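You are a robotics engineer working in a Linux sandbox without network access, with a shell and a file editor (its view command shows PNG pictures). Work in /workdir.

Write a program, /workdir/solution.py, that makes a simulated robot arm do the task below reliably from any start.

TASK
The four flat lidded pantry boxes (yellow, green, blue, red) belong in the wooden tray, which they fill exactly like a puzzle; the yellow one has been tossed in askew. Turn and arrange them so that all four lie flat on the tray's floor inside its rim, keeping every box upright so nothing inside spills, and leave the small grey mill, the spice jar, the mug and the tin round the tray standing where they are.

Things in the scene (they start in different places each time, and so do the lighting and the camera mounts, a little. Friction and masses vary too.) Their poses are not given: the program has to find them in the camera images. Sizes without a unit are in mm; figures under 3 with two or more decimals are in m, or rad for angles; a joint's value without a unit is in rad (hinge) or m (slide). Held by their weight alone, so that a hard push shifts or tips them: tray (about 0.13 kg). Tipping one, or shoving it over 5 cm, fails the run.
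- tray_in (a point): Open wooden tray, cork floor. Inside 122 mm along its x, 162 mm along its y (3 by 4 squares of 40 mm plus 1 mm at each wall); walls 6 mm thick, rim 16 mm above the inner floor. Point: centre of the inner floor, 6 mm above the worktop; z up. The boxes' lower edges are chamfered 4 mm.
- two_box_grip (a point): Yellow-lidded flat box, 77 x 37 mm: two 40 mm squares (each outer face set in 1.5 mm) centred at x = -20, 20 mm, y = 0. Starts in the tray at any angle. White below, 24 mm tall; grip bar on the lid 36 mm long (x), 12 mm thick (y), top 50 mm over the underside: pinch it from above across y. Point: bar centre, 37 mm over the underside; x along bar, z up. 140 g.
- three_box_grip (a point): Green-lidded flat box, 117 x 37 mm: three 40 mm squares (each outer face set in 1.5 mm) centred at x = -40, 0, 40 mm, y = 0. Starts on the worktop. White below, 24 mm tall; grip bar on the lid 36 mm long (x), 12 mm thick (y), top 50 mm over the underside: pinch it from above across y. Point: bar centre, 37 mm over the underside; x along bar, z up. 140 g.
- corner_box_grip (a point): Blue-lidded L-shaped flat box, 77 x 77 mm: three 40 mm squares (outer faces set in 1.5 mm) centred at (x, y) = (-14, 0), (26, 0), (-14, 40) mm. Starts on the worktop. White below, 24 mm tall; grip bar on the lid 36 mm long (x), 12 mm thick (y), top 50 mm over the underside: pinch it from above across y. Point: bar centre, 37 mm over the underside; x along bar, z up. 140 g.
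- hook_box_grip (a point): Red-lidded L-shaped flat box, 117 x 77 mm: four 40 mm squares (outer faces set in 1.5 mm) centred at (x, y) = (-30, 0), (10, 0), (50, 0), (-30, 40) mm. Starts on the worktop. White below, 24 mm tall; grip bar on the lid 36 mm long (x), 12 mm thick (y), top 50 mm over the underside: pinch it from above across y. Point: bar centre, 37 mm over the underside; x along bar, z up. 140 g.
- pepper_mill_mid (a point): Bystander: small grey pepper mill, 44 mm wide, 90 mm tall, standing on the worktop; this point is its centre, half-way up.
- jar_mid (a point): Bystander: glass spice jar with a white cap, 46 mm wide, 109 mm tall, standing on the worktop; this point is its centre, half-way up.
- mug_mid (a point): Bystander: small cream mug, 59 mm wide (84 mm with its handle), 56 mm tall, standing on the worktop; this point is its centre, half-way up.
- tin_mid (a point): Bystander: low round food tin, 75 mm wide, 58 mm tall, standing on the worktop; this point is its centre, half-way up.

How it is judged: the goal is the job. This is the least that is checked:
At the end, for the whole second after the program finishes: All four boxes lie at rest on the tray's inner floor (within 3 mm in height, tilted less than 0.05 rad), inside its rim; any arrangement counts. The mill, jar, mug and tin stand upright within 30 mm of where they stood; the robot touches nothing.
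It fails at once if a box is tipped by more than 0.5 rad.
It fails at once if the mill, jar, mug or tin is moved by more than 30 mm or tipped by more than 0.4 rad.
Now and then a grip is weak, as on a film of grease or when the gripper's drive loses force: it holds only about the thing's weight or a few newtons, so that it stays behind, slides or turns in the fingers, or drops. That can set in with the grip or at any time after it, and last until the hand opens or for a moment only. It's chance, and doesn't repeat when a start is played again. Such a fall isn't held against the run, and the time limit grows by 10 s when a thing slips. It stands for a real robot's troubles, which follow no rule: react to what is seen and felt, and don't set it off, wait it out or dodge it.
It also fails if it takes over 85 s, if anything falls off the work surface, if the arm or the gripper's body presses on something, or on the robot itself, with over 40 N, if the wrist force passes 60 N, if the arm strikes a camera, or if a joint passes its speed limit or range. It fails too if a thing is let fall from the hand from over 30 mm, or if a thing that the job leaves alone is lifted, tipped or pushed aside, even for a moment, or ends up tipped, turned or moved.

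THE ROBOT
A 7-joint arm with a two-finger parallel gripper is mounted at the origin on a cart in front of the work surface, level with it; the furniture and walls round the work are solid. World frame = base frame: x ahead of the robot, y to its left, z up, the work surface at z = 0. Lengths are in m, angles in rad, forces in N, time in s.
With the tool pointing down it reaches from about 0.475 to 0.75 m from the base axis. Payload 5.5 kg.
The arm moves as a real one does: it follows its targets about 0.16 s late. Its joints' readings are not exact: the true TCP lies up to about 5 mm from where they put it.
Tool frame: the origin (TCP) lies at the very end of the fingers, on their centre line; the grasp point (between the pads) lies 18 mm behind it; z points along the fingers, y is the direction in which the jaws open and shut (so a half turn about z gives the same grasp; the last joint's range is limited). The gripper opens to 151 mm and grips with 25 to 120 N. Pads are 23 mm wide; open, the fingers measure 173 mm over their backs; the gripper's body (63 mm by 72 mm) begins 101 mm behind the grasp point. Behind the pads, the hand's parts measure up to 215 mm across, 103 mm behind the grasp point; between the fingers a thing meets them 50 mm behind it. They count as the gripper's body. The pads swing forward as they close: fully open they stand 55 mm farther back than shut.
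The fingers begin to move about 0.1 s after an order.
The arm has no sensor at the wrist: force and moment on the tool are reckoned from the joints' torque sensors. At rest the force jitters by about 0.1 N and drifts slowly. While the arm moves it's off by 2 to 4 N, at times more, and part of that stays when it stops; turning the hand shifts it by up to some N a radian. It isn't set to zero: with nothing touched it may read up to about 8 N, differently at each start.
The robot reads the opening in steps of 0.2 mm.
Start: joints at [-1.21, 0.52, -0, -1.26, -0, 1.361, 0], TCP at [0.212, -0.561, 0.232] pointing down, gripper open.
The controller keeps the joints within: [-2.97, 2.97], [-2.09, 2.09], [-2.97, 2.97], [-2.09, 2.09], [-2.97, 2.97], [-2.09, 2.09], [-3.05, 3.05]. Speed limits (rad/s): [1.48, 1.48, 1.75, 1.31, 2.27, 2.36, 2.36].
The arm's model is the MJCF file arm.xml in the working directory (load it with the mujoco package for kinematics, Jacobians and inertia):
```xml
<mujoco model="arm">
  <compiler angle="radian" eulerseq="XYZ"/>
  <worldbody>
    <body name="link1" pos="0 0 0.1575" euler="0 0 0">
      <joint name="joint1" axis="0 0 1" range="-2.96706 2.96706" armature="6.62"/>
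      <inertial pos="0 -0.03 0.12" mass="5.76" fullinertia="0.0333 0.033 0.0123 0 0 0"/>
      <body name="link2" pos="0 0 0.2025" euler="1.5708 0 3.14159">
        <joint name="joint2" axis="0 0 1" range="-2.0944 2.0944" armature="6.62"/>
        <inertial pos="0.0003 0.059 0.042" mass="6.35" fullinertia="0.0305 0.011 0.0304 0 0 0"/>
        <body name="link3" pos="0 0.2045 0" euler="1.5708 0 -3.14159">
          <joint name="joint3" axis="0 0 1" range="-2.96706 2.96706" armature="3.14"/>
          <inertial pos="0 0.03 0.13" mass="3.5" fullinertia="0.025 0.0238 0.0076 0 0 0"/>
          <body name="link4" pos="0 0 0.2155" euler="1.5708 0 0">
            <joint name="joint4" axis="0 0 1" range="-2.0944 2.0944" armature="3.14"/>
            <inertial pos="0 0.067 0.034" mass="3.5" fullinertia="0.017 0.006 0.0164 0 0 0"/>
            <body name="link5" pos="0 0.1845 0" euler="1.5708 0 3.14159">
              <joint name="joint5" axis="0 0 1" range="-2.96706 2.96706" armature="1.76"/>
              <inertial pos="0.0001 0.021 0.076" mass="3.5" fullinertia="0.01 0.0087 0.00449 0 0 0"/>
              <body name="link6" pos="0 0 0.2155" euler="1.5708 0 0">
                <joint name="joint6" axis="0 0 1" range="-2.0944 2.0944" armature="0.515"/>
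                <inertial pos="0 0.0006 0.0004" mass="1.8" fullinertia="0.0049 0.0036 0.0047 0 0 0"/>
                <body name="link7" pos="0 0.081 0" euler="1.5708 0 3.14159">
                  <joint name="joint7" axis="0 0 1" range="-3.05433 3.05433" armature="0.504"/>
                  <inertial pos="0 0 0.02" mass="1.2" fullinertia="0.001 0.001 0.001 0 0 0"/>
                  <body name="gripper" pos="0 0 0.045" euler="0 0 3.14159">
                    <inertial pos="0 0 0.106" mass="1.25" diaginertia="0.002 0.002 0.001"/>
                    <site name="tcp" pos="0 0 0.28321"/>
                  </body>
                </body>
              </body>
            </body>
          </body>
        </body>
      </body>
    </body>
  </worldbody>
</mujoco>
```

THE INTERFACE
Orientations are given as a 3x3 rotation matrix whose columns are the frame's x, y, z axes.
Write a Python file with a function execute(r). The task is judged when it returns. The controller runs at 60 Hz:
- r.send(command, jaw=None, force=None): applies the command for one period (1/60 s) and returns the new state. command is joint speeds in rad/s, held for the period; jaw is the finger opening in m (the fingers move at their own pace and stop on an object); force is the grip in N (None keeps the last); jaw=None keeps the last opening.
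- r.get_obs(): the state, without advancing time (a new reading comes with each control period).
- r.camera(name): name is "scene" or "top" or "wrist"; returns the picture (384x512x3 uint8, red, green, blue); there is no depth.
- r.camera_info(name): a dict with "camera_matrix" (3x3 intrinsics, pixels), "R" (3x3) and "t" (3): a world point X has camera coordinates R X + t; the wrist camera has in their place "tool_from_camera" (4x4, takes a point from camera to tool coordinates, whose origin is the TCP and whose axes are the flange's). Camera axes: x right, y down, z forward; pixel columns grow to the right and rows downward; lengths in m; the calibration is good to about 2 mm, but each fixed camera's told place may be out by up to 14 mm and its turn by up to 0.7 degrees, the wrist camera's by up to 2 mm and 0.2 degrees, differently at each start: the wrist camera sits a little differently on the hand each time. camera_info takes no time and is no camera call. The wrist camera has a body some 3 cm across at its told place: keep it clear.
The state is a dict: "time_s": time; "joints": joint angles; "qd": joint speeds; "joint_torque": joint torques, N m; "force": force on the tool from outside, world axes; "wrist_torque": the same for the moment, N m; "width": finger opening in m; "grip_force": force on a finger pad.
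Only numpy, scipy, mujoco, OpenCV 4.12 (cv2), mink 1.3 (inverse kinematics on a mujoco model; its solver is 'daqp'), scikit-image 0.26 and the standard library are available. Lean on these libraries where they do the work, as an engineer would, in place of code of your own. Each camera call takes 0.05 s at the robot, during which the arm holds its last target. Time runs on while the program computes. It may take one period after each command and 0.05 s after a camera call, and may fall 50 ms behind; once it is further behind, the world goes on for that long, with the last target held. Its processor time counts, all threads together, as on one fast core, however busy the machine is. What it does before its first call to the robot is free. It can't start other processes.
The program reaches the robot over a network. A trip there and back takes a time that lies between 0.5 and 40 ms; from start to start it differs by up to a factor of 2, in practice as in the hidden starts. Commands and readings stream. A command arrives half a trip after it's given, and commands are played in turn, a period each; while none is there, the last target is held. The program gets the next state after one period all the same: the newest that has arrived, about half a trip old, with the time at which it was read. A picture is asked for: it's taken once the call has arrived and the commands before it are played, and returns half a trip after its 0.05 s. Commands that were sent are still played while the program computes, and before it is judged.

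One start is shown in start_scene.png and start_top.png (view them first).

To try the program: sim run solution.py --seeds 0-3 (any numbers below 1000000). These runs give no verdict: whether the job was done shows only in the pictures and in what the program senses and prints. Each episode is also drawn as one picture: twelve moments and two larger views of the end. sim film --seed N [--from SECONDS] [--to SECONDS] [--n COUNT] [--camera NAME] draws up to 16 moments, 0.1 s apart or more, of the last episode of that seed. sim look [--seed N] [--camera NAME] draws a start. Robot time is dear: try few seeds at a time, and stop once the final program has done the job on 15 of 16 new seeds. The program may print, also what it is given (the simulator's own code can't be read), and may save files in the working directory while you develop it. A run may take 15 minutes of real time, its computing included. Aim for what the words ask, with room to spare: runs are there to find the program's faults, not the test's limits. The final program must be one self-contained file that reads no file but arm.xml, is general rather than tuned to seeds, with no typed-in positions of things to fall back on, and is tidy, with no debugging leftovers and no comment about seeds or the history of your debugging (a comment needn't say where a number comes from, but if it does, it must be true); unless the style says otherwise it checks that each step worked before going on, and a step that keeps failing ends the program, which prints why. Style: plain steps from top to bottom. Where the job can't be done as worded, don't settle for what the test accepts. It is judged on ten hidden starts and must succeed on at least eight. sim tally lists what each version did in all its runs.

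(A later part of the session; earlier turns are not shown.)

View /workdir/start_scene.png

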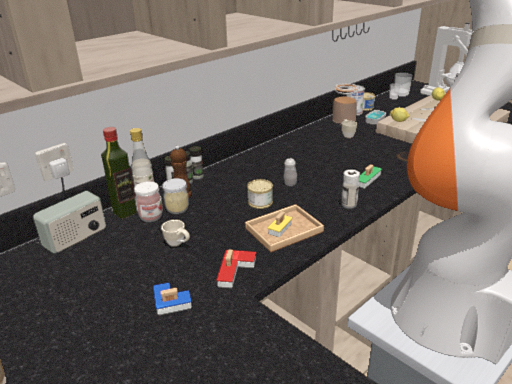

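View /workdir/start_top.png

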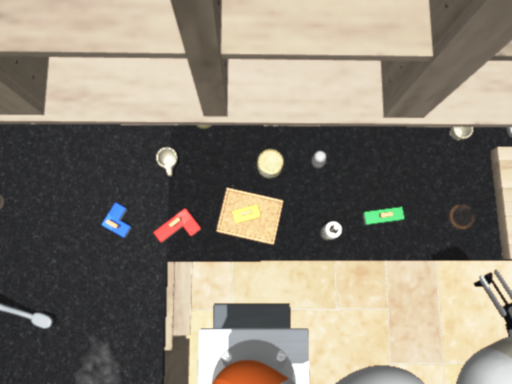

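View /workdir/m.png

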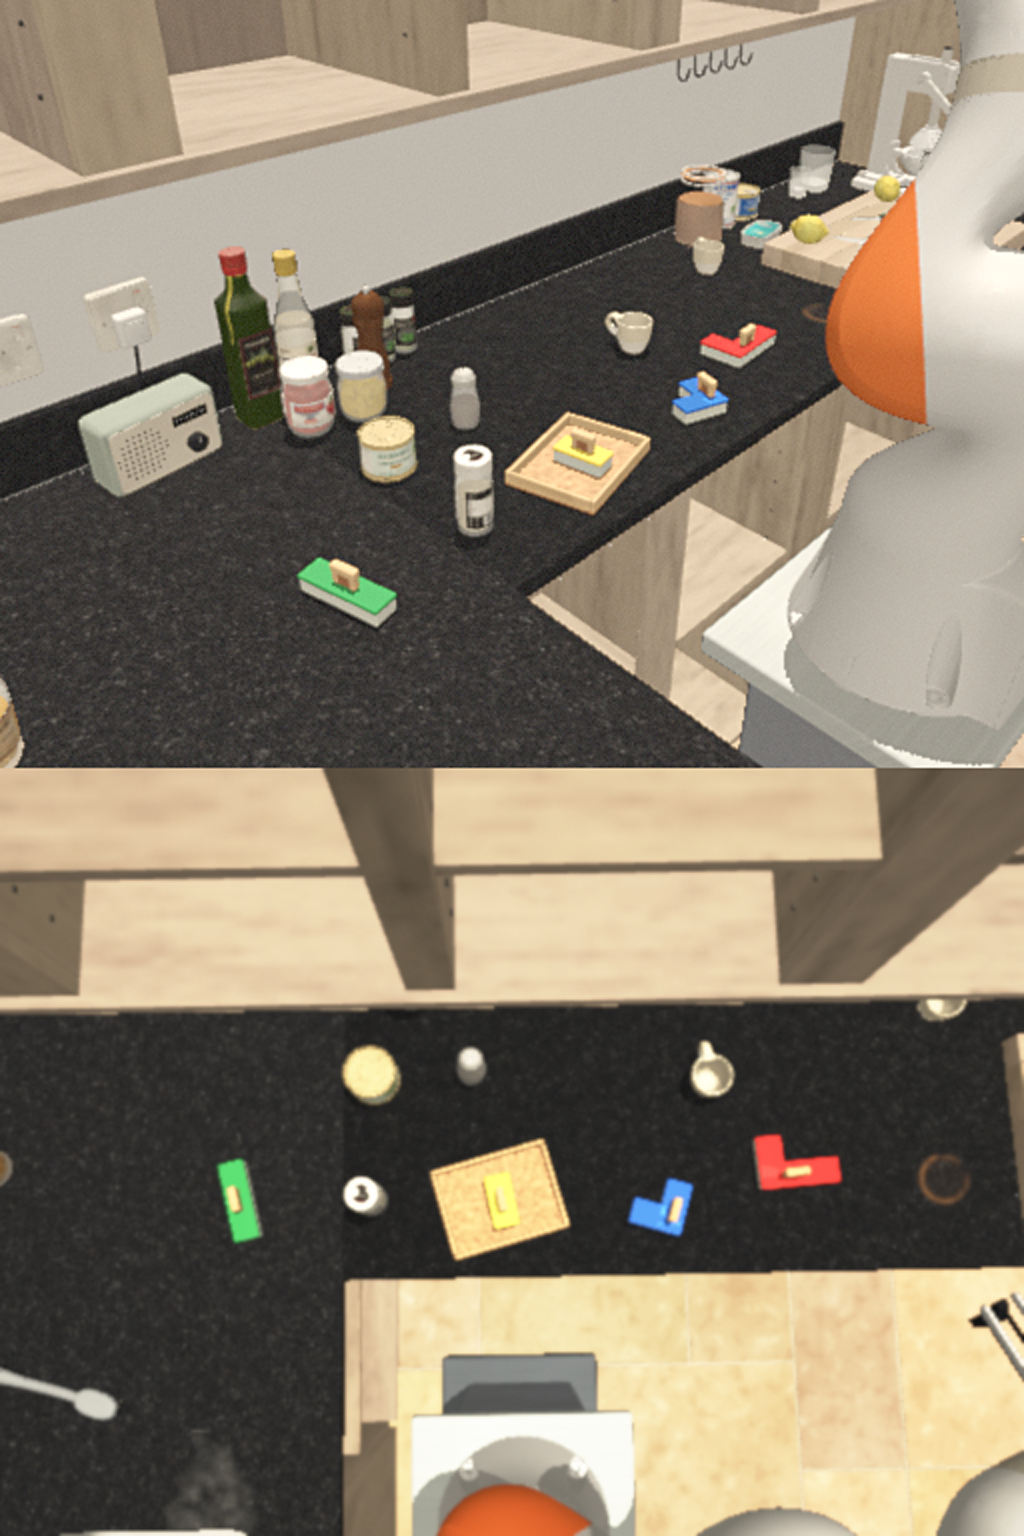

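```bash
cd /workdir; cat > tri.py <<'E'
import numpy as np,mujoco
np.set_printoptions(precision=3,suppress=True)
S=(np.array([[481.6783,0,265.3],[0,481.6783,198.66],[0,0,1]]),np.array([[-0.6958,-0.7182,-0.0081],[-0.3682,0.3664,-0.8545],[0.6167,-0.5916,-0.5194]]),np.array([0.4133,0.2483,1.0537]))
T=(np.array([[457.77,0,260.37],[0,457.77,189.6],[0,0,1]]),np.array([[-0.0188,-0.9998,-0.0013],[-0.99,0.0188,-0.1398],[0.1398,-0.0014,-0.9902]]),np.array([0.0205,0.5219,1.2952]))
def ray(c,u,v): return -c[1].T@c[2], c[1].T@np.linalg.inv(c[0])@[u/2,v/2,1]
def tri(a,b):
    o,d=ray(S,*a);p,e=ray(T,b[0],b[1]-768);l=np.linalg.lstsq(np.c_[d,-e],p-o,rcond=None)[0];return o+l[0]*d,p+l[1]*e
print(ray(S,0,0)[0],ray(T,0,0)[0])
p,e1=ray(T,0,1012-768);_,e2=ray(T,1000,998-768);n=np.cross(e1,e2)
for a in [(0,224),(512,101),(850,18)]:
    o,d=ray(S,*a);print('shelf',o+d*((p-o)@n)/(d@n))
print(tri((182,153),(406,989)),tri((468,90),(865,982)))
print('tray',tri((594,505),(456,1257)),tri((570,414),(544,1140)))
print('corner',tri((520,590),(345,1280)))
print('jar',tri((472,455),(362,1195)),'tin',tri((386,432),(369,1074)),'red',tri((747,328),(798,1171)))
m=mujoco.MjModel.from_xml_path('arm.xml');d=mujoco.MjData(m);d.qpos[:]=[-1.21,.52,0,-1.26,0,1.361,0];mujoco.mj_forward(m,d);print(d.site_xmat.reshape(3,3),d.xpos)
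E
python3 tri.py
```

View /workdir/pics/film_1_1.png

```text
[-0.271  0.829  0.763] [0.336 0.012 1.355]
shelf [0.609 0.613 0.465]
shelf [0.608 0.013 0.46 ]
shelf [ 0.605 -0.777  0.457]
(array([0.779, 0.366, 0.436]), array([0.657, 0.136, 0.367])) (array([ 0.825, -0.101,  0.417]), array([ 0.628, -0.345,  0.449]))
tray (array([0.367, 0.109, 0.021]), array([0.366, 0.107, 0.021])) (array([ 0.536, -0.023,  0.022]), array([ 0.534, -0.024,  0.022]))
corner (array([0.334, 0.269, 0.005]), array([0.336, 0.271, 0.006]))
jar (array([0.453, 0.231, 0.115]), array([0.45 , 0.228, 0.114])) tin (array([0.631, 0.23 , 0.063]), array([0.629, 0.228, 0.063])) red (array([ 0.486, -0.382,  0.049]), array([ 0.478, -0.386,  0.049]))
[[ 0.353 -0.936  0.   ]
 [-0.936 -0.353 -0.001]
 [ 0.001 -0.    -1.   ]] [[ 0.     0.     0.   ]
 [ 0.     0.     0.158]
 [ 0.     0.     0.36 ]
 [ 0.036 -0.095  0.537]
 [ 0.074 -0.195  0.724]
 [ 0.137 -0.364  0.686]
 [ 0.212 -0.561  0.641]
 [ 0.212 -0.561  0.56 ]
 [ 0.212 -0.561  0.515]]
```

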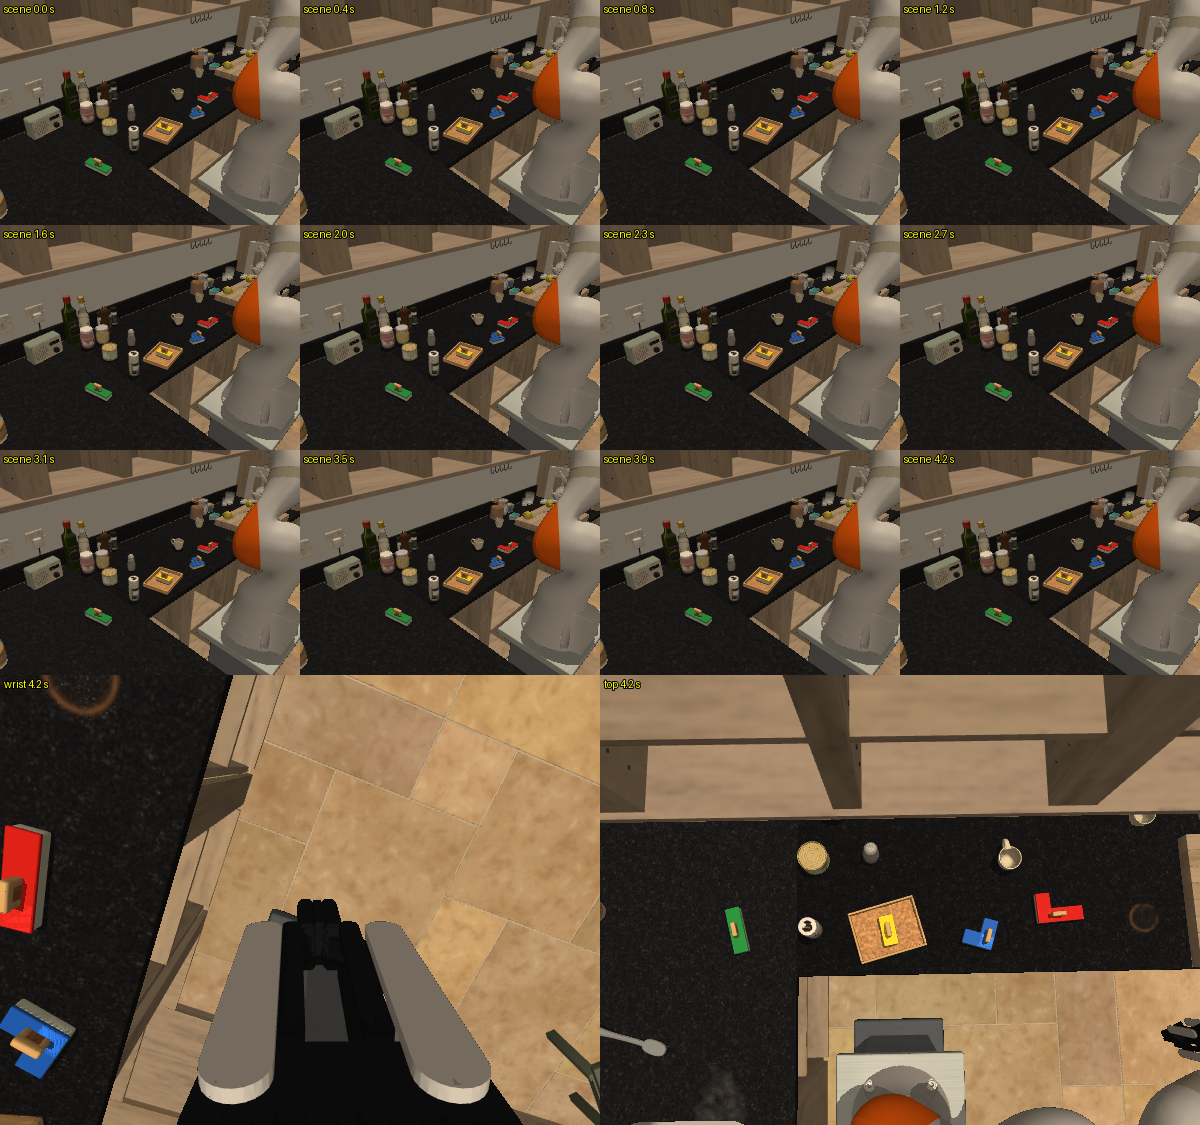

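```bash
cd /workdir; cat > base.py <<'E'
import itertools
import cv2, mink, mujoco
import numpy as np
from scipy.interpolate import CubicSpline
from scipy.spatial.transform import Rotation
DT=1/60
CELLS={'yellow':[(-20,0),(20,0)],'green':[(-40,0),(0,0),(40,0)],'blue':[(-14,0),(26,0),(-14,40)],'red':[(-30,0),(10,0),(50,0),(-30,40)]}
LIM=np.array([1.48,1.48,1.75,1.31,2.27,2.36,2.36])
def pose(x,y,z,yaw=0):
    T=np.eye(4);T[:3,:3]=Rotation.from_euler('z',yaw).as_matrix();T[:3,3]=x,y,z;return T
DOWN=np.diag([1.,-1,-1,1])
class Arm:
    def __init__(s,r):
        s.m=mujoco.MjModel.from_xml_path('arm.xml');s.c=mink.Configuration(s.m)
        s.t=mink.FrameTask('tcp','site',1.,.5);s.p=mink.PostureTask(s.m,[0,0,1,0,0,0,0]);s.p.set_target(np.zeros(7))
        s.r=r;s.o=r.get_obs();s.q=s.o['joints'].copy();T=s.fk(s.q);s.at=np.r_[T[:3,3],np.arctan2(T[1,0],T[0,0])];s.log=[]
    def fk(s,q):
        s.c.update(q);return s.c.get_transform_frame_to_world('tcp','site').as_matrix()
    def ik(s,T,q):
        s.c.update(q);s.t.set_target(mink.SE3.from_matrix(T))
        for i in range(4): s.c.integrate_inplace(mink.solve_ik(s.c,[s.t,s.p],1,'daqp',1e-8),1)
        return s.c.q.copy()
    def step(s,q,**k):
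        s.o=s.r.send((q-s.q)/DT,**k);s.q=q;o=s.o;s.log.append(np.r_[o['time_s'],q,o['joints'],o['force'],o['width'],o['grip_force']])
    def wait(s,t,**k):
        for i in range(round(t/DT)): s.step(s.q,**k)
    def move(s,g,v=.4):
        g=np.array(g);u=np.linspace(0,1,12);Q=[s.q]
        for a in u[1:]: Q.append(s.ik(pose(*(s.at+a*(g-s.at)))@DOWN,Q[-1]))
        sp=CubicSpline(u,Q);T=max(.6,1.875*np.linalg.norm((g-s.at)[:3])/v,1.875*(abs(sp(u,1))/LIM).max()/.75)
        for a in np.linspace(0,1,int(T/DT)+1)[1:]: s.step(sp(a**3*(10-15*a+6*a*a)))
        s.at=g
E
cat > til.py <<'E'
from base import *
opts={}
for n,c in CELLS.items():
    opts[n]=[]
    for k in range(4 if n in('red','blue') else 2):
        p=np.rint(np.array(c)@pose(0,0,0,k*np.pi/2)[:2,:2].T)
        for g in itertools.product((-40,0,40),(-60,-20,20,60)):
            o=g-p[0];q=p+o
            if (abs(q)<=[40,60]).all(): opts[n].append((set(map(tuple,q)),(int(o[0]),int(o[1]),k)))
for c in itertools.product(*opts.values()):
    if len(set().union(*[a[0] for a in c]))==12: print([a[1] for a in c])
E
python3 til.py
cat base.py - > p1.py <<'E'
import pickle,time
def execute(r):
    a=Arm(r);D=[]
    def snap(n,c='wrist'): D.append((n,c,r.camera(c),r.camera_info(c),a.fk(a.o['joints'])))
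    snap('top','top');snap('scene','scene')
    im,I=D[0][2:4];h=cv2.cvtColor(im,cv2.COLOR_RGB2HSV).astype(int)
    def back(u,v,z):
        o=-I['R'].T@I['t'];d=I['R'].T@np.linalg.inv(I['camera_matrix'])@[u,v,1];return o+d*(z-o[2])/d[2]
    P={}
    for n,hh in dict(red=0,green=68,blue=108,tray=20).items():
        m=(abs((h[...,0]-hh+90)%180-90)<12)&(h[...,1]>60)&(h[...,2]>110);m[:170]=0;m[250:]=0;m[:,450:]=0;m[:,:60]=0
        if n=='red': m&=abs((h[...,0]+90)%180-90)<6
        c=max(cv2.findContours(m.astype('u1'),0,1)[0],key=cv2.contourArea)[:,0]
        (x,y),(w,l),an=cv2.minAreaRect(np.float32([back(*p,.024)[:2]*1000 for p in c]));an=np.radians(an+(90 if l>w else 0));P[n]=(x/1e3,y/1e3,(an+np.pi/2)%np.pi-np.pi/2)
    print(P);a.wait(DT,jaw=.03,force=60)
    for n in sorted(P,key=lambda n:P[n][1]):
        x,y,w=P[n]
        if n=='tray':
            for g in [(x-.04,y,.15,0),(x,y-.04,.15,1.57),(x,y,.1,1.57),(x,y,.15,2.9),(x,y,.15,0)]: a.move(g);a.wait(.4);snap(n)
        else:
            a.move((x-.03*np.cos(w),y-.03*np.sin(w),.15,w));a.wait(.4);snap(n)
            a.move((x-.03*np.cos(w),y-.03*np.sin(w),.08,w));a.wait(.4);snap(n)
            a.move((x,y,.06,w));a.wait(.4);snap(n)
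            a.move((x,y,.15,w))
    pickle.dump((D,np.array(a.log),P),open('/workdir/d/p1_%d.pk'%(I['t'][0]*1e5),'wb'))
E
sim run p1.py --seeds 1; sim run p1.py --seeds 5; ls d
python3 -c "
import pickle,glob,cv2,numpy as np
for k,f in enumerate(sorted(glob.glob('d/p1_*'))):
    I=[d[2][...,::-1] for d in pickle.load(open(f,'rb'))[0]]
    cv2.imwrite(f'm{k}.png',np.vstack([np.hstack(I[i:i+4]) for i in (0,4,8,12)]))"
```

View /workdir/m0.png

View /workdir/m1.png

```text
[(-20, 20, 0), (0, 60, 0), (40, -6, 1), (-10, -60, 0)]
[(-20, 20, 0), (0, 60, 0), (-40, -34, 3), (40, -30, 1)]
[(-20, 60, 0), (0, -60, 0), (40, 34, 1), (-10, -20, 0)]
[(-20, 60, 0), (0, -60, 0), (-40, 6, 3), (40, 10, 1)]
[(-20, 60, 0), (40, 20, 1), (14, -60, 0), (-40, -10, 3)]
[(-20, 60, 0), (40, 20, 1), (-14, 20, 2), (-10, -60, 0)]
[(20, -60, 0), (0, 60, 0), (40, -6, 1), (-40, -10, 3)]
[(20, -60, 0), (0, 60, 0), (-40, -34, 3), (10, 20, 2)]
[(20, -60, 0), (-40, -20, 1), (14, -20, 0), (10, 60, 2)]
[(20, -60, 0), (-40, -20, 1), (-14, 60, 2), (40, 10, 1)]
[(20, -20, 0), (0, -60, 0), (40, 34, 1), (-40, 30, 3)]
[(20, -20, 0), (0, -60, 0), (-40, 6, 3), (10, 60, 2)]
[(-40, -40, 1), (0, 60, 0), (14, -60, 0), (10, 20, 2)]
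[(-40, -40, 1), (0, 60, 0), (-14, 20, 2), (40, -30, 1)]
[(-40, 0, 1), (0, -60, 0), (14, -20, 0), (10, 60, 2)]
[(-40, 0, 1), (0, -60, 0), (-14, 60, 2), (40, 10, 1)]
[(-40, 40, 1), (40, -20, 1), (-26, -60, 0), (0, 30, 3)]
[(0, 0, 1), (-40, -20, 1), (40, -46, 1), (10, 60, 2)]
[(0, 0, 1), (40, 20, 1), (-40, 46, 3), (-10, -60, 0)]
[(40, -40, 1), (-40, 20, 1), (26, 60, 2), (0, -30, 1)]
[(40, 0, 1), (0, 60, 0), (14, -60, 0), (-40, -10, 3)]
[(40, 0, 1), (0, 60, 0), (-14, 20, 2), (-10, -60, 0)]
[(40, 40, 1), (0, -60, 0), (14, -20, 0), (-40, 30, 3)]
[(40, 40, 1), (0, -60, 0), (-14, 60, 2), (-10, -20, 0)]
seed 1: ran (28.42 s)
  peaks (forces smoothed over 0.04 s; joint_speed as a share of its limit): {'wrist_N': 2.48, 'joint_speed': 0.74}
  printed:
    {'red': (0.5001026916503907, -0.39414398193359373, np.float64(-1.490092009634433)), 'green': (0.455046142578125, 0.42499871826171876, np.float64(0.23832596970081155)), 'blue': (0.439077392578125, -0.1908409881591797, np.float64(1.2833296587256724)), 'tray': (0.45028094482421877, 0.04422036743164062, np.float64(-1.3014040004118224))}
seed 1 drawn, picture: /workdir/pics/film_2_1.png
1 run
seed 5: ran (27.77 s)
  peaks (forces smoothed over 0.04 s; joint_speed as a share of its limit): {'wrist_N': 2.81, 'joint_speed': 0.74}
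  printed:
    {'red': (0.43513226318359377, 0.21242819213867187, np.float64(0.37349289654929074)), 'green': (0.47279641723632815, -0.4043689575195312, np.float64(1.4654146429862975)), 'blue': (0.42995391845703124, -0.22935626220703126, np.float64(-0.9909853445409409)), 'tray': (0.4702582702636719, 0.01786503601074219, np.float64(1.4337802839777911))}
seed 5 drawn, picture: /workdir/pics/film_3_5.png
1 run
p0.png
p1_1498.pk
p1_2049.pk
```

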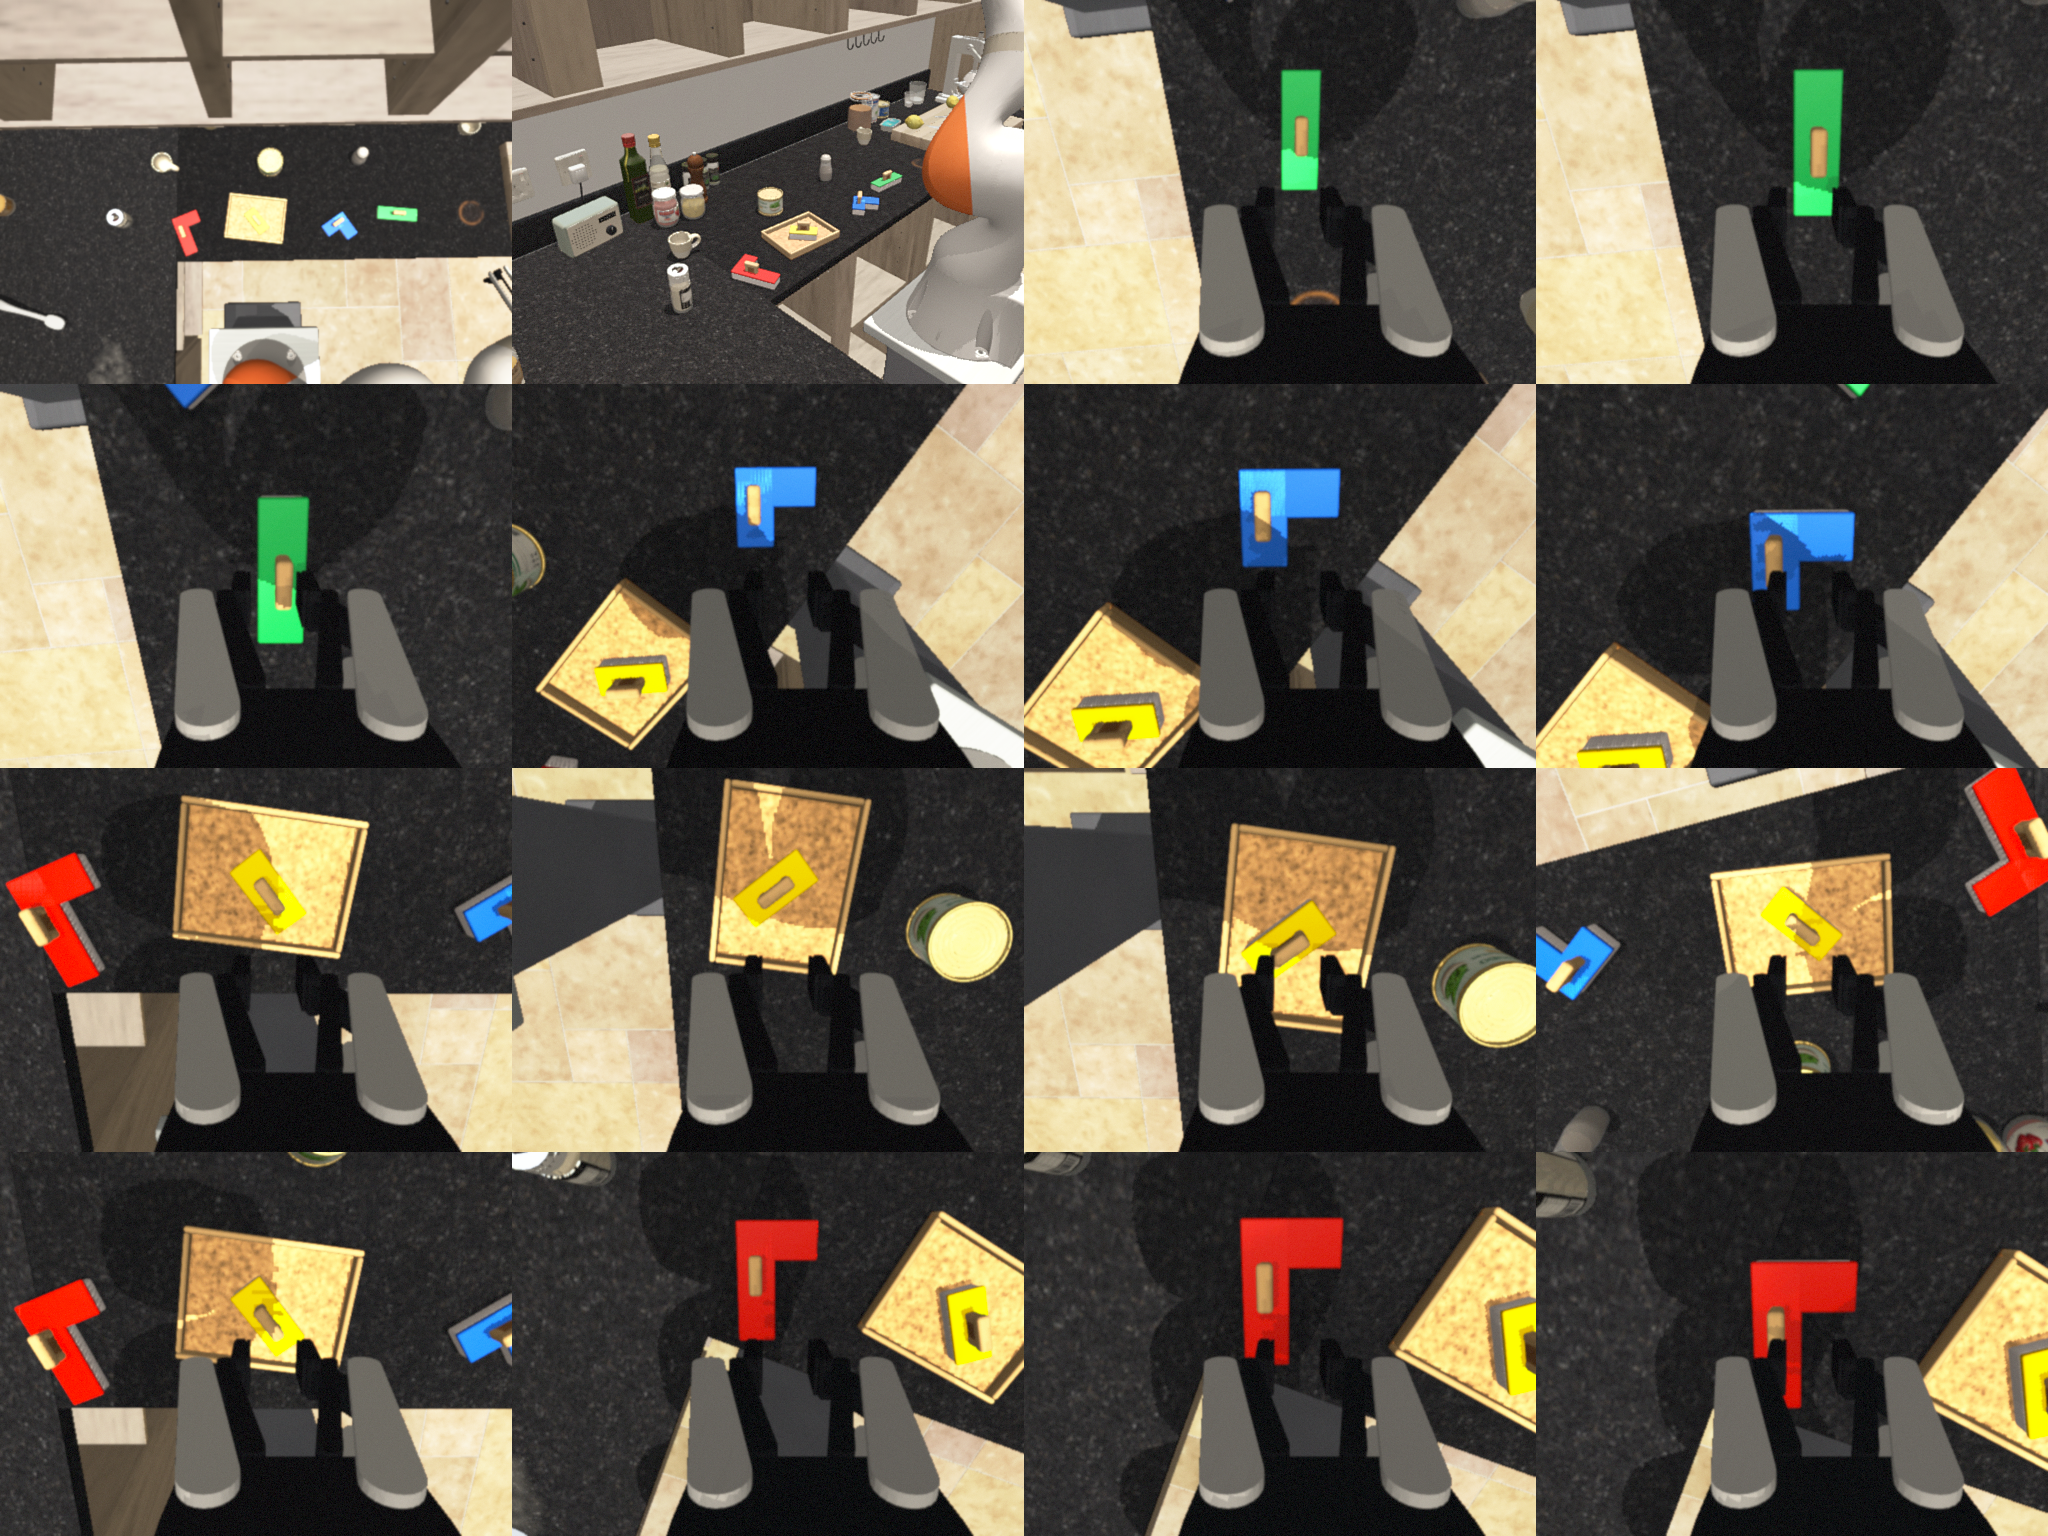

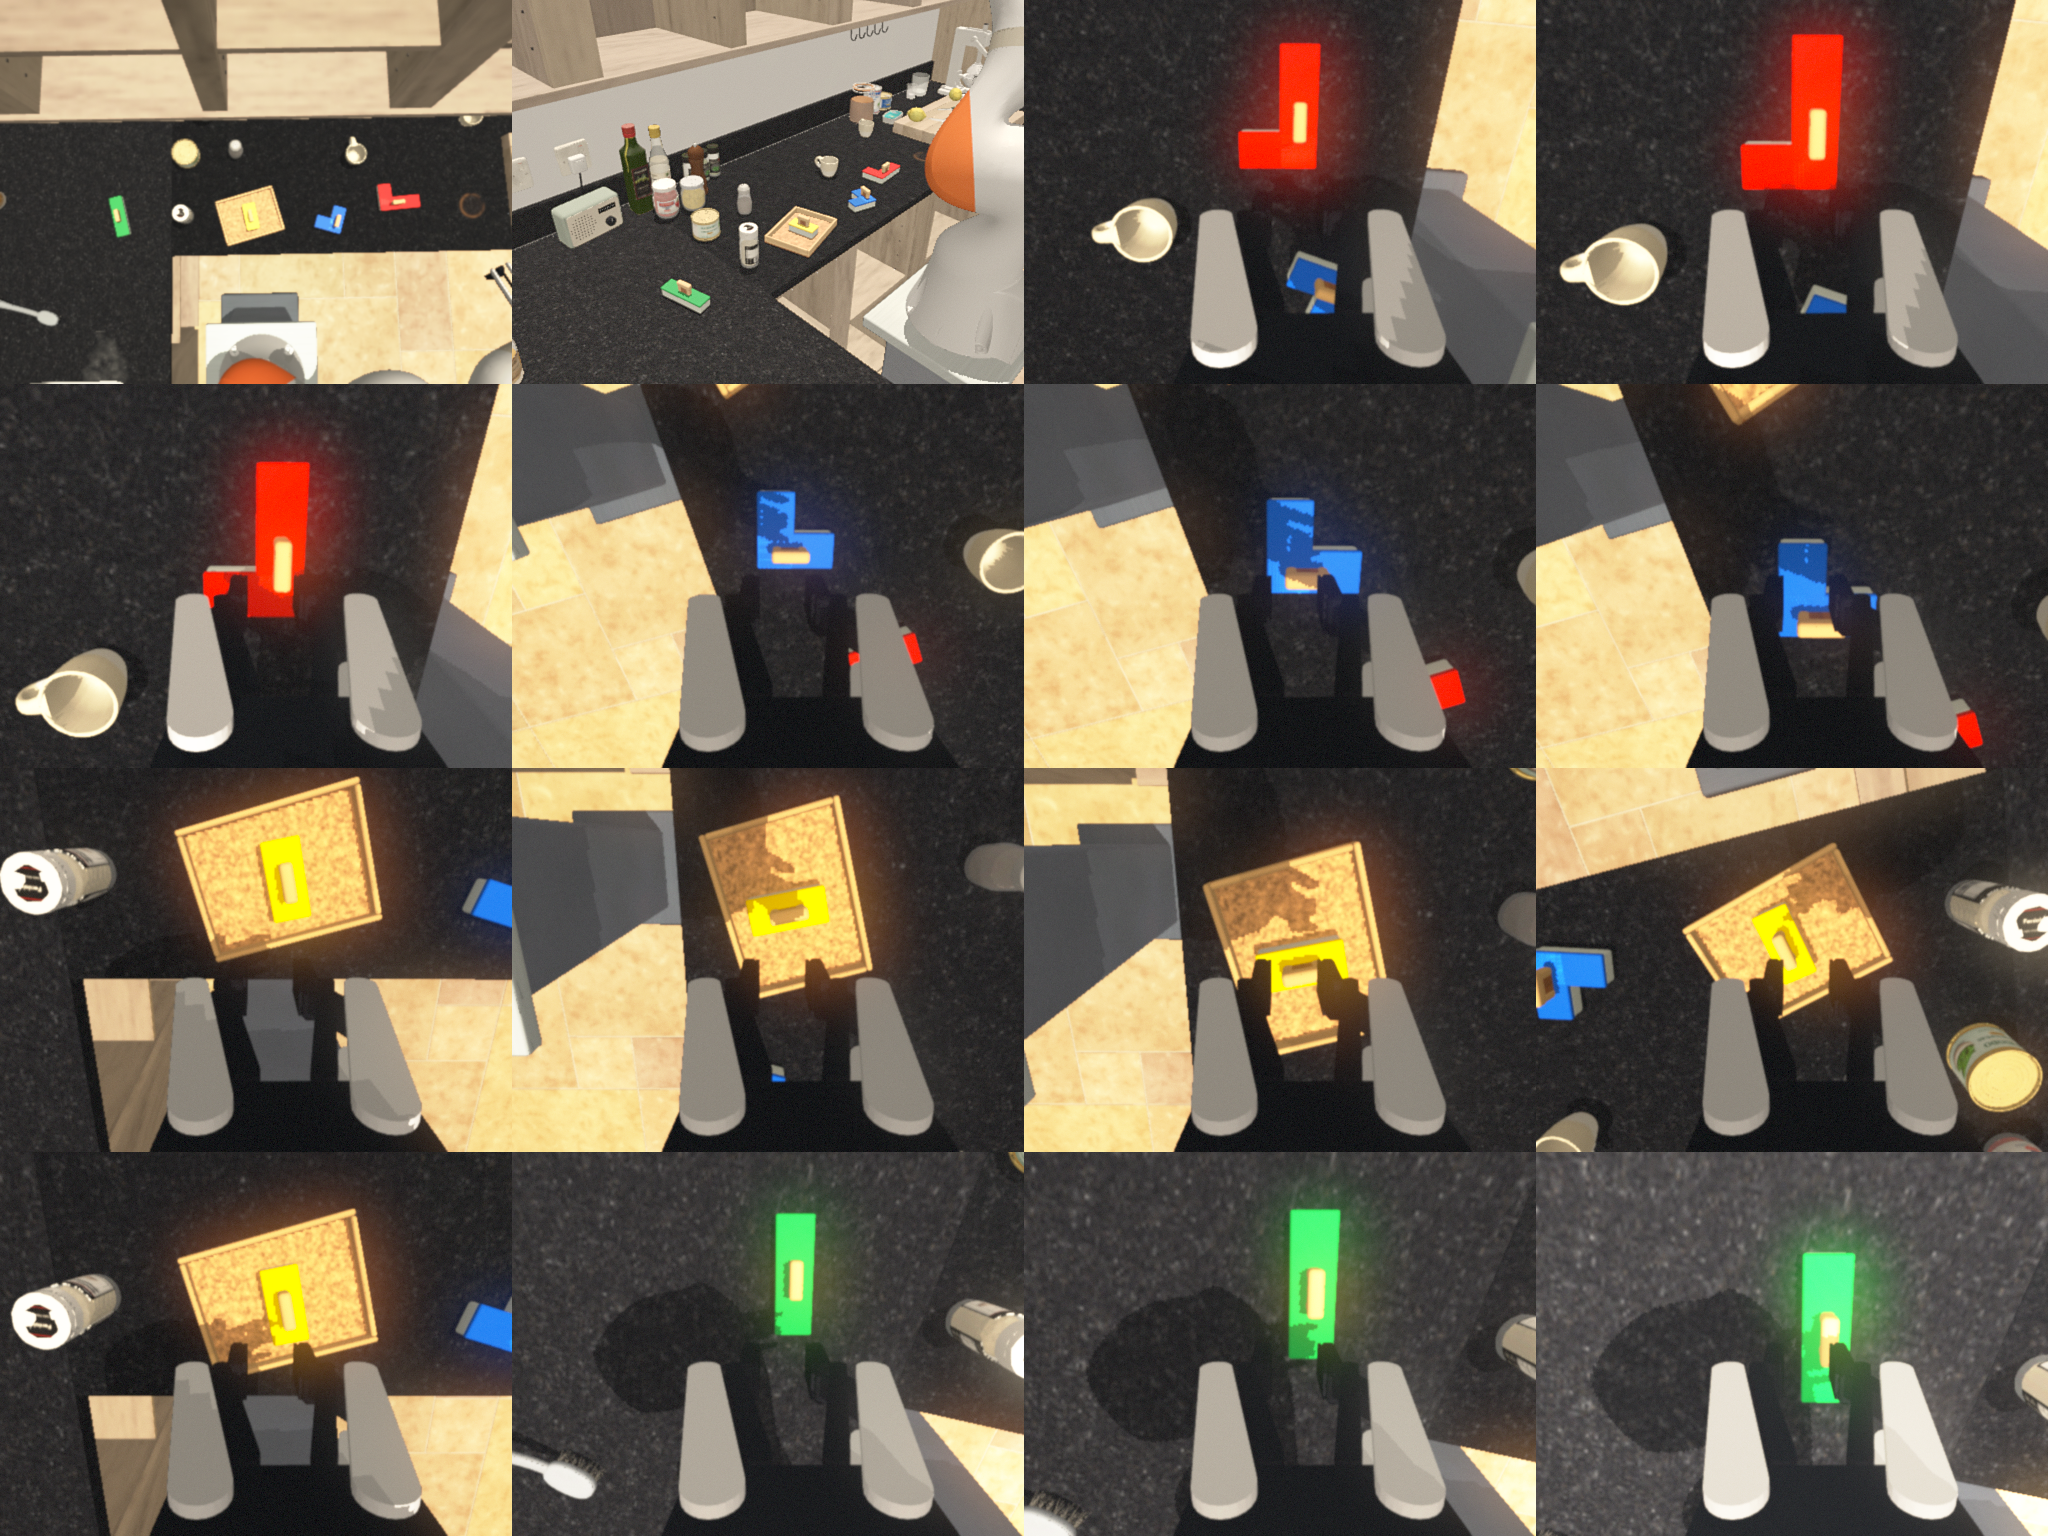

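```bash
cd /workdir; python3 -c "
import pickle,glob,cv2,numpy as np
np.set_printoptions(precision=2,suppress=True,linewidth=150)
R=[]
for k,f in enumerate(sorted(glob.glob('d/p1_*'))):
    D,L,P=pickle.load(open(f,'rb'));I=[d[2][...,::-1] for d in D];print(D[3][3])
    C=[(4,220,120),(6,30,260),(8,0,90),(14,190,60)] if k==0 else [(4,200,110),(7,220,140),(10,210,140),(14,230,70)]
    R.append(np.hstack([cv2.resize(I[i][y:y+120,x:x+120],None,fx=4,fy=4,interpolation=cv2.INTER_CUBIC) for i,x,y in C]))
cv2.imwrite('m.png',np.vstack(R))
for l in L[100:330:4]: print(l[:1],(l[1:8]-l[8:15])*1e3,l[15:18])
"; python3 -c "import matplotlib"
```

View /workdir/m.png

```text
{'camera_matrix': array([[354.91,   0.  , 255.38],
       [  0.  , 354.91, 189.76],
       [  0.  ,   0.  ,   1.  ]]), 'tool_from_camera': array([[ 0.  , -0.95, -0.31,  0.08],
       [ 1.  ,  0.  ,  0.  , -0.01],
       [ 0.  , -0.31,  0.95, -0.22],
       [ 0.  ,  0.  ,  0.  ,  1.  ]])}
{'camera_matrix': array([[354.91,   0.  , 255.38],
       [  0.  , 354.91, 189.76],
       [  0.  ,   0.  ,   1.  ]]), 'tool_from_camera': array([[ 0.  , -0.95, -0.31,  0.08],
       [ 1.  ,  0.  ,  0.  , -0.01],
       [ 0.  , -0.31,  0.95, -0.22],
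       [ 0.  ,  0.  ,  0.  ,  1.  ]])}
[1.82] [ 8.91  5.26 -0.2   5.12 -0.04 -0.24 14.08] [-1.43 -2.35 -1.46]
[1.88] [ 4.32  2.56 -0.16  2.55 -0.03 -0.11  7.01] [-0.24 -2.46 -0.53]
[1.95] [ 2.    1.2  -0.09  1.21 -0.02 -0.04  3.36] [ 0.1  -2.7  -0.04]
[2.02] [ 0.92  0.55 -0.05  0.57 -0.   -0.02  1.58] [-0.37 -2.22  0.26]
[2.08] [ 0.42  0.25 -0.02  0.26 -0.   -0.01  0.73] [-0.47 -2.54 -0.47]
[2.15] [ 0.19  0.11 -0.01  0.12 -0.   -0.    0.34] [-0.78 -2.86 -0.61]
[2.22] [ 0.09  0.05 -0.01  0.05  0.   -0.    0.16] [-0.86 -3.24 -0.75]
[2.35] [ 0.02  0.72 -0.   -0.98 -0.   -1.7   0.03] [-0.76 -2.82 -0.89]
[2.42] [  0.01   4.67   0.01  -6.29   0.   -10.9    0.02] [-0.92 -2.49 -0.09]
[2.48] [  0.    12.26   0.   -15.65   0.   -27.62   0.01] [-1.34 -2.41  0.48]
[2.55] [  0.    21.55   0.   -25.19   0.01 -46.29   0.  ] [-0.52 -2.25  1.4 ]
[2.62] [ -0.    29.6    0.01 -31.34   0.01 -60.25   0.  ] [ 0.57 -2.33  0.73]
[2.68] [ -0.    33.52   0.01 -31.86   0.   -64.76   0.  ] [-0.63 -2.91  0.08]
[2.75] [  0.    31.42  -0.   -27.2    0.   -58.37  -0.  ] [ 0.77 -2.77 -1.5 ]
[2.82] [ -0.    24.04   0.   -19.34  -0.   -43.37  -0.  ] [-0.39 -2.76 -2.26]
[2.88] [ -0.    14.19  -0.   -11.09  -0.01 -25.73   0.  ] [-1.46 -3.13 -2.43]
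[2.95] [  0.     7.06  -0.01  -5.57  -0.01 -13.2   -0.  ] [-1.64 -2.57 -1.72]
[3.02] [ 0.    3.28 -0.   -2.6  -0.   -6.41 -0.  ] [-0.29 -2.49 -0.59]
[3.08] [ 0.    1.49 -0.01 -1.19 -0.   -3.03 -0.  ] [-0.75 -2.22 -0.21]
[3.15] [ 0.    0.68  0.   -0.55 -0.   -1.42 -0.  ] [-0.24 -1.5  -0.73]
[3.22] [-0.    0.31  0.   -0.26  0.   -0.66 -0.  ] [-0.22 -1.92 -0.19]
[3.28] [ 0.    0.14  0.   -0.12  0.   -0.3  -0.  ] [-0.23 -1.98 -0.47]
[3.42] [-0.42  0.78 -0.    0.64  0.   -0.15 -0.42] [-0.52 -1.75 -0.27]
[3.48] [-2.66  4.86 -0.01  4.29 -0.   -0.57 -2.67] [-0.44 -1.56 -0.13]
[3.55] [-6.92 12.43 -0.04 11.07 -0.01 -1.33 -6.9 ] [ 0.68 -0.32 -0.66]
[3.62] [-11.68  21.12  -0.08  19.02  -0.02  -2.01 -11.58] [ 0.32 -1.36 -0.97]
[3.68] [-15.21  27.93  -0.09  25.52  -0.02  -2.26 -15.08] [-0.54 -0.81 -1.4 ]
[3.75] [-16.35  30.47  -0.07  28.31  -0.01  -2.02 -16.22] [-0.13 -0.97 -1.73]
[3.82] [-14.71  27.81  -0.03  26.23  -0.    -1.48 -14.63] [-0.49 -0.97 -1.93]
[3.88] [-10.88  20.76   0.02  19.84   0.01  -0.9  -10.88] [-0.36 -3.01  0.16]
[3.95] [-6.37 12.24  0.07 11.84  0.02 -0.46 -6.46] [-0.18 -3.   -0.65]
[4.02] [-3.18  6.14  0.09  6.06  0.02 -0.2  -3.32] [-1.29 -2.58 -1.33]
[4.08] [-1.49  2.88  0.07  2.92  0.01 -0.08 -1.62] [-0.84 -1.33 -2.54]
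[4.15] [-0.68  1.33  0.04  1.37  0.01 -0.03 -0.77] [-0.51 -1.75 -1.86]
[4.22] [-0.31  0.61  0.02  0.64  0.   -0.02 -0.36] [-0.82 -2.26 -1.99]
[4.28] [-0.14  0.28  0.    0.29  0.   -0.01 -0.17] [-0.92 -1.77 -1.86]
[4.35] [-0.07  0.13  0.    0.13 -0.   -0.   -0.08] [-1.4  -1.51 -1.77]
[4.49] [-0.01 -1.22  0.    0.72 -0.    1.94 -0.02] [-1.22 -1.8  -2.11]
[4.56] [-0.   -7.97  0.    4.66  0.   12.52 -0.01] [-1.14 -1.52 -2.82]
[4.62] [ -0.   -20.    -0.01  12.64  -0.01  32.28  -0.  ] [-1.18 -2.9  -2.85]
[4.69] [ -0.   -32.69  -0.01  23.26  -0.01  55.21  -0.01] [-0.73 -2.25 -3.71]
[4.76] [ -0.   -40.97  -0.01  33.65  -0.01  73.69  -0.  ] [-0.77 -2.48 -2.21]
[4.83] [ -0.   -42.07  -0.01  40.03  -0.01  81.3   -0.  ] [-0.63 -2.   -1.53]
[4.89] [ -0.   -36.21   0.    39.15  -0.    74.99   0.  ] [-1.01 -2.82 -0.51]
[4.96] [  0.   -25.85   0.    30.57   0.01  56.58  -0.01] [-0.27 -3.28 -0.3 ]
[5.03] [  0.   -14.81   0.01  18.34   0.01  33.81  -0.  ] [ 0.32 -1.85  0.97]
[5.09] [ 0.02 -7.31  0.01  9.15  0.01 17.34 -0.36] [-0.4  -2.34  1.92]
[5.16] [ 0.15 -3.73  0.01  3.71  0.01  8.17 -2.66] [-0.45 -1.82  1.5 ]
[5.22] [ 0.43 -2.71  0.01  0.01  0.01  3.18 -8.15] [ 0.16 -1.45  0.05]
[5.29] [  0.9   -3.22   0.    -3.33   0.     0.15 -17.19] [-0.47 -1.94 -0.49]
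[5.36] [  1.67  -4.68   0.01  -6.9    0.    -2.08 -29.6 ] [-0.36 -2.47 -0.51]
[5.42] [  2.57  -6.76   0.02 -10.9    0.    -4.03 -44.97] [-0.61 -3.27 -0.34]
[5.49] [  3.6   -9.27   0.02 -15.33   0.01  -6.01 -62.75] [-0.34 -2.98 -1.12]
[5.56] [  4.76 -12.06   0.02 -19.96   0.01  -7.99 -82.37] [-0.08 -2.82 -0.95]
[5.62] [   6.    -15.02    0.02  -25.      0.01   -9.97 -103.26] [-1.57 -3.25 -0.62]
[5.69] [   7.32  -18.03    0.02  -30.      0.01  -11.93 -124.89] [ 0.11 -2.97 -0.58]
[5.76] [   8.7   -21.03    0.02  -34.89    0.01  -13.83 -146.74] [ 0.96 -3.69 -0.44]
[5.83] [  10.1   -23.94    0.03  -39.55    0.    -15.59 -168.34] [ 0.51 -2.97 -1.33]
Traceback (most recent call last):
  File "<string>", line 1, in <module>
    import matplotlib
ModuleNotFoundError: No module named 'matplotlib'
```

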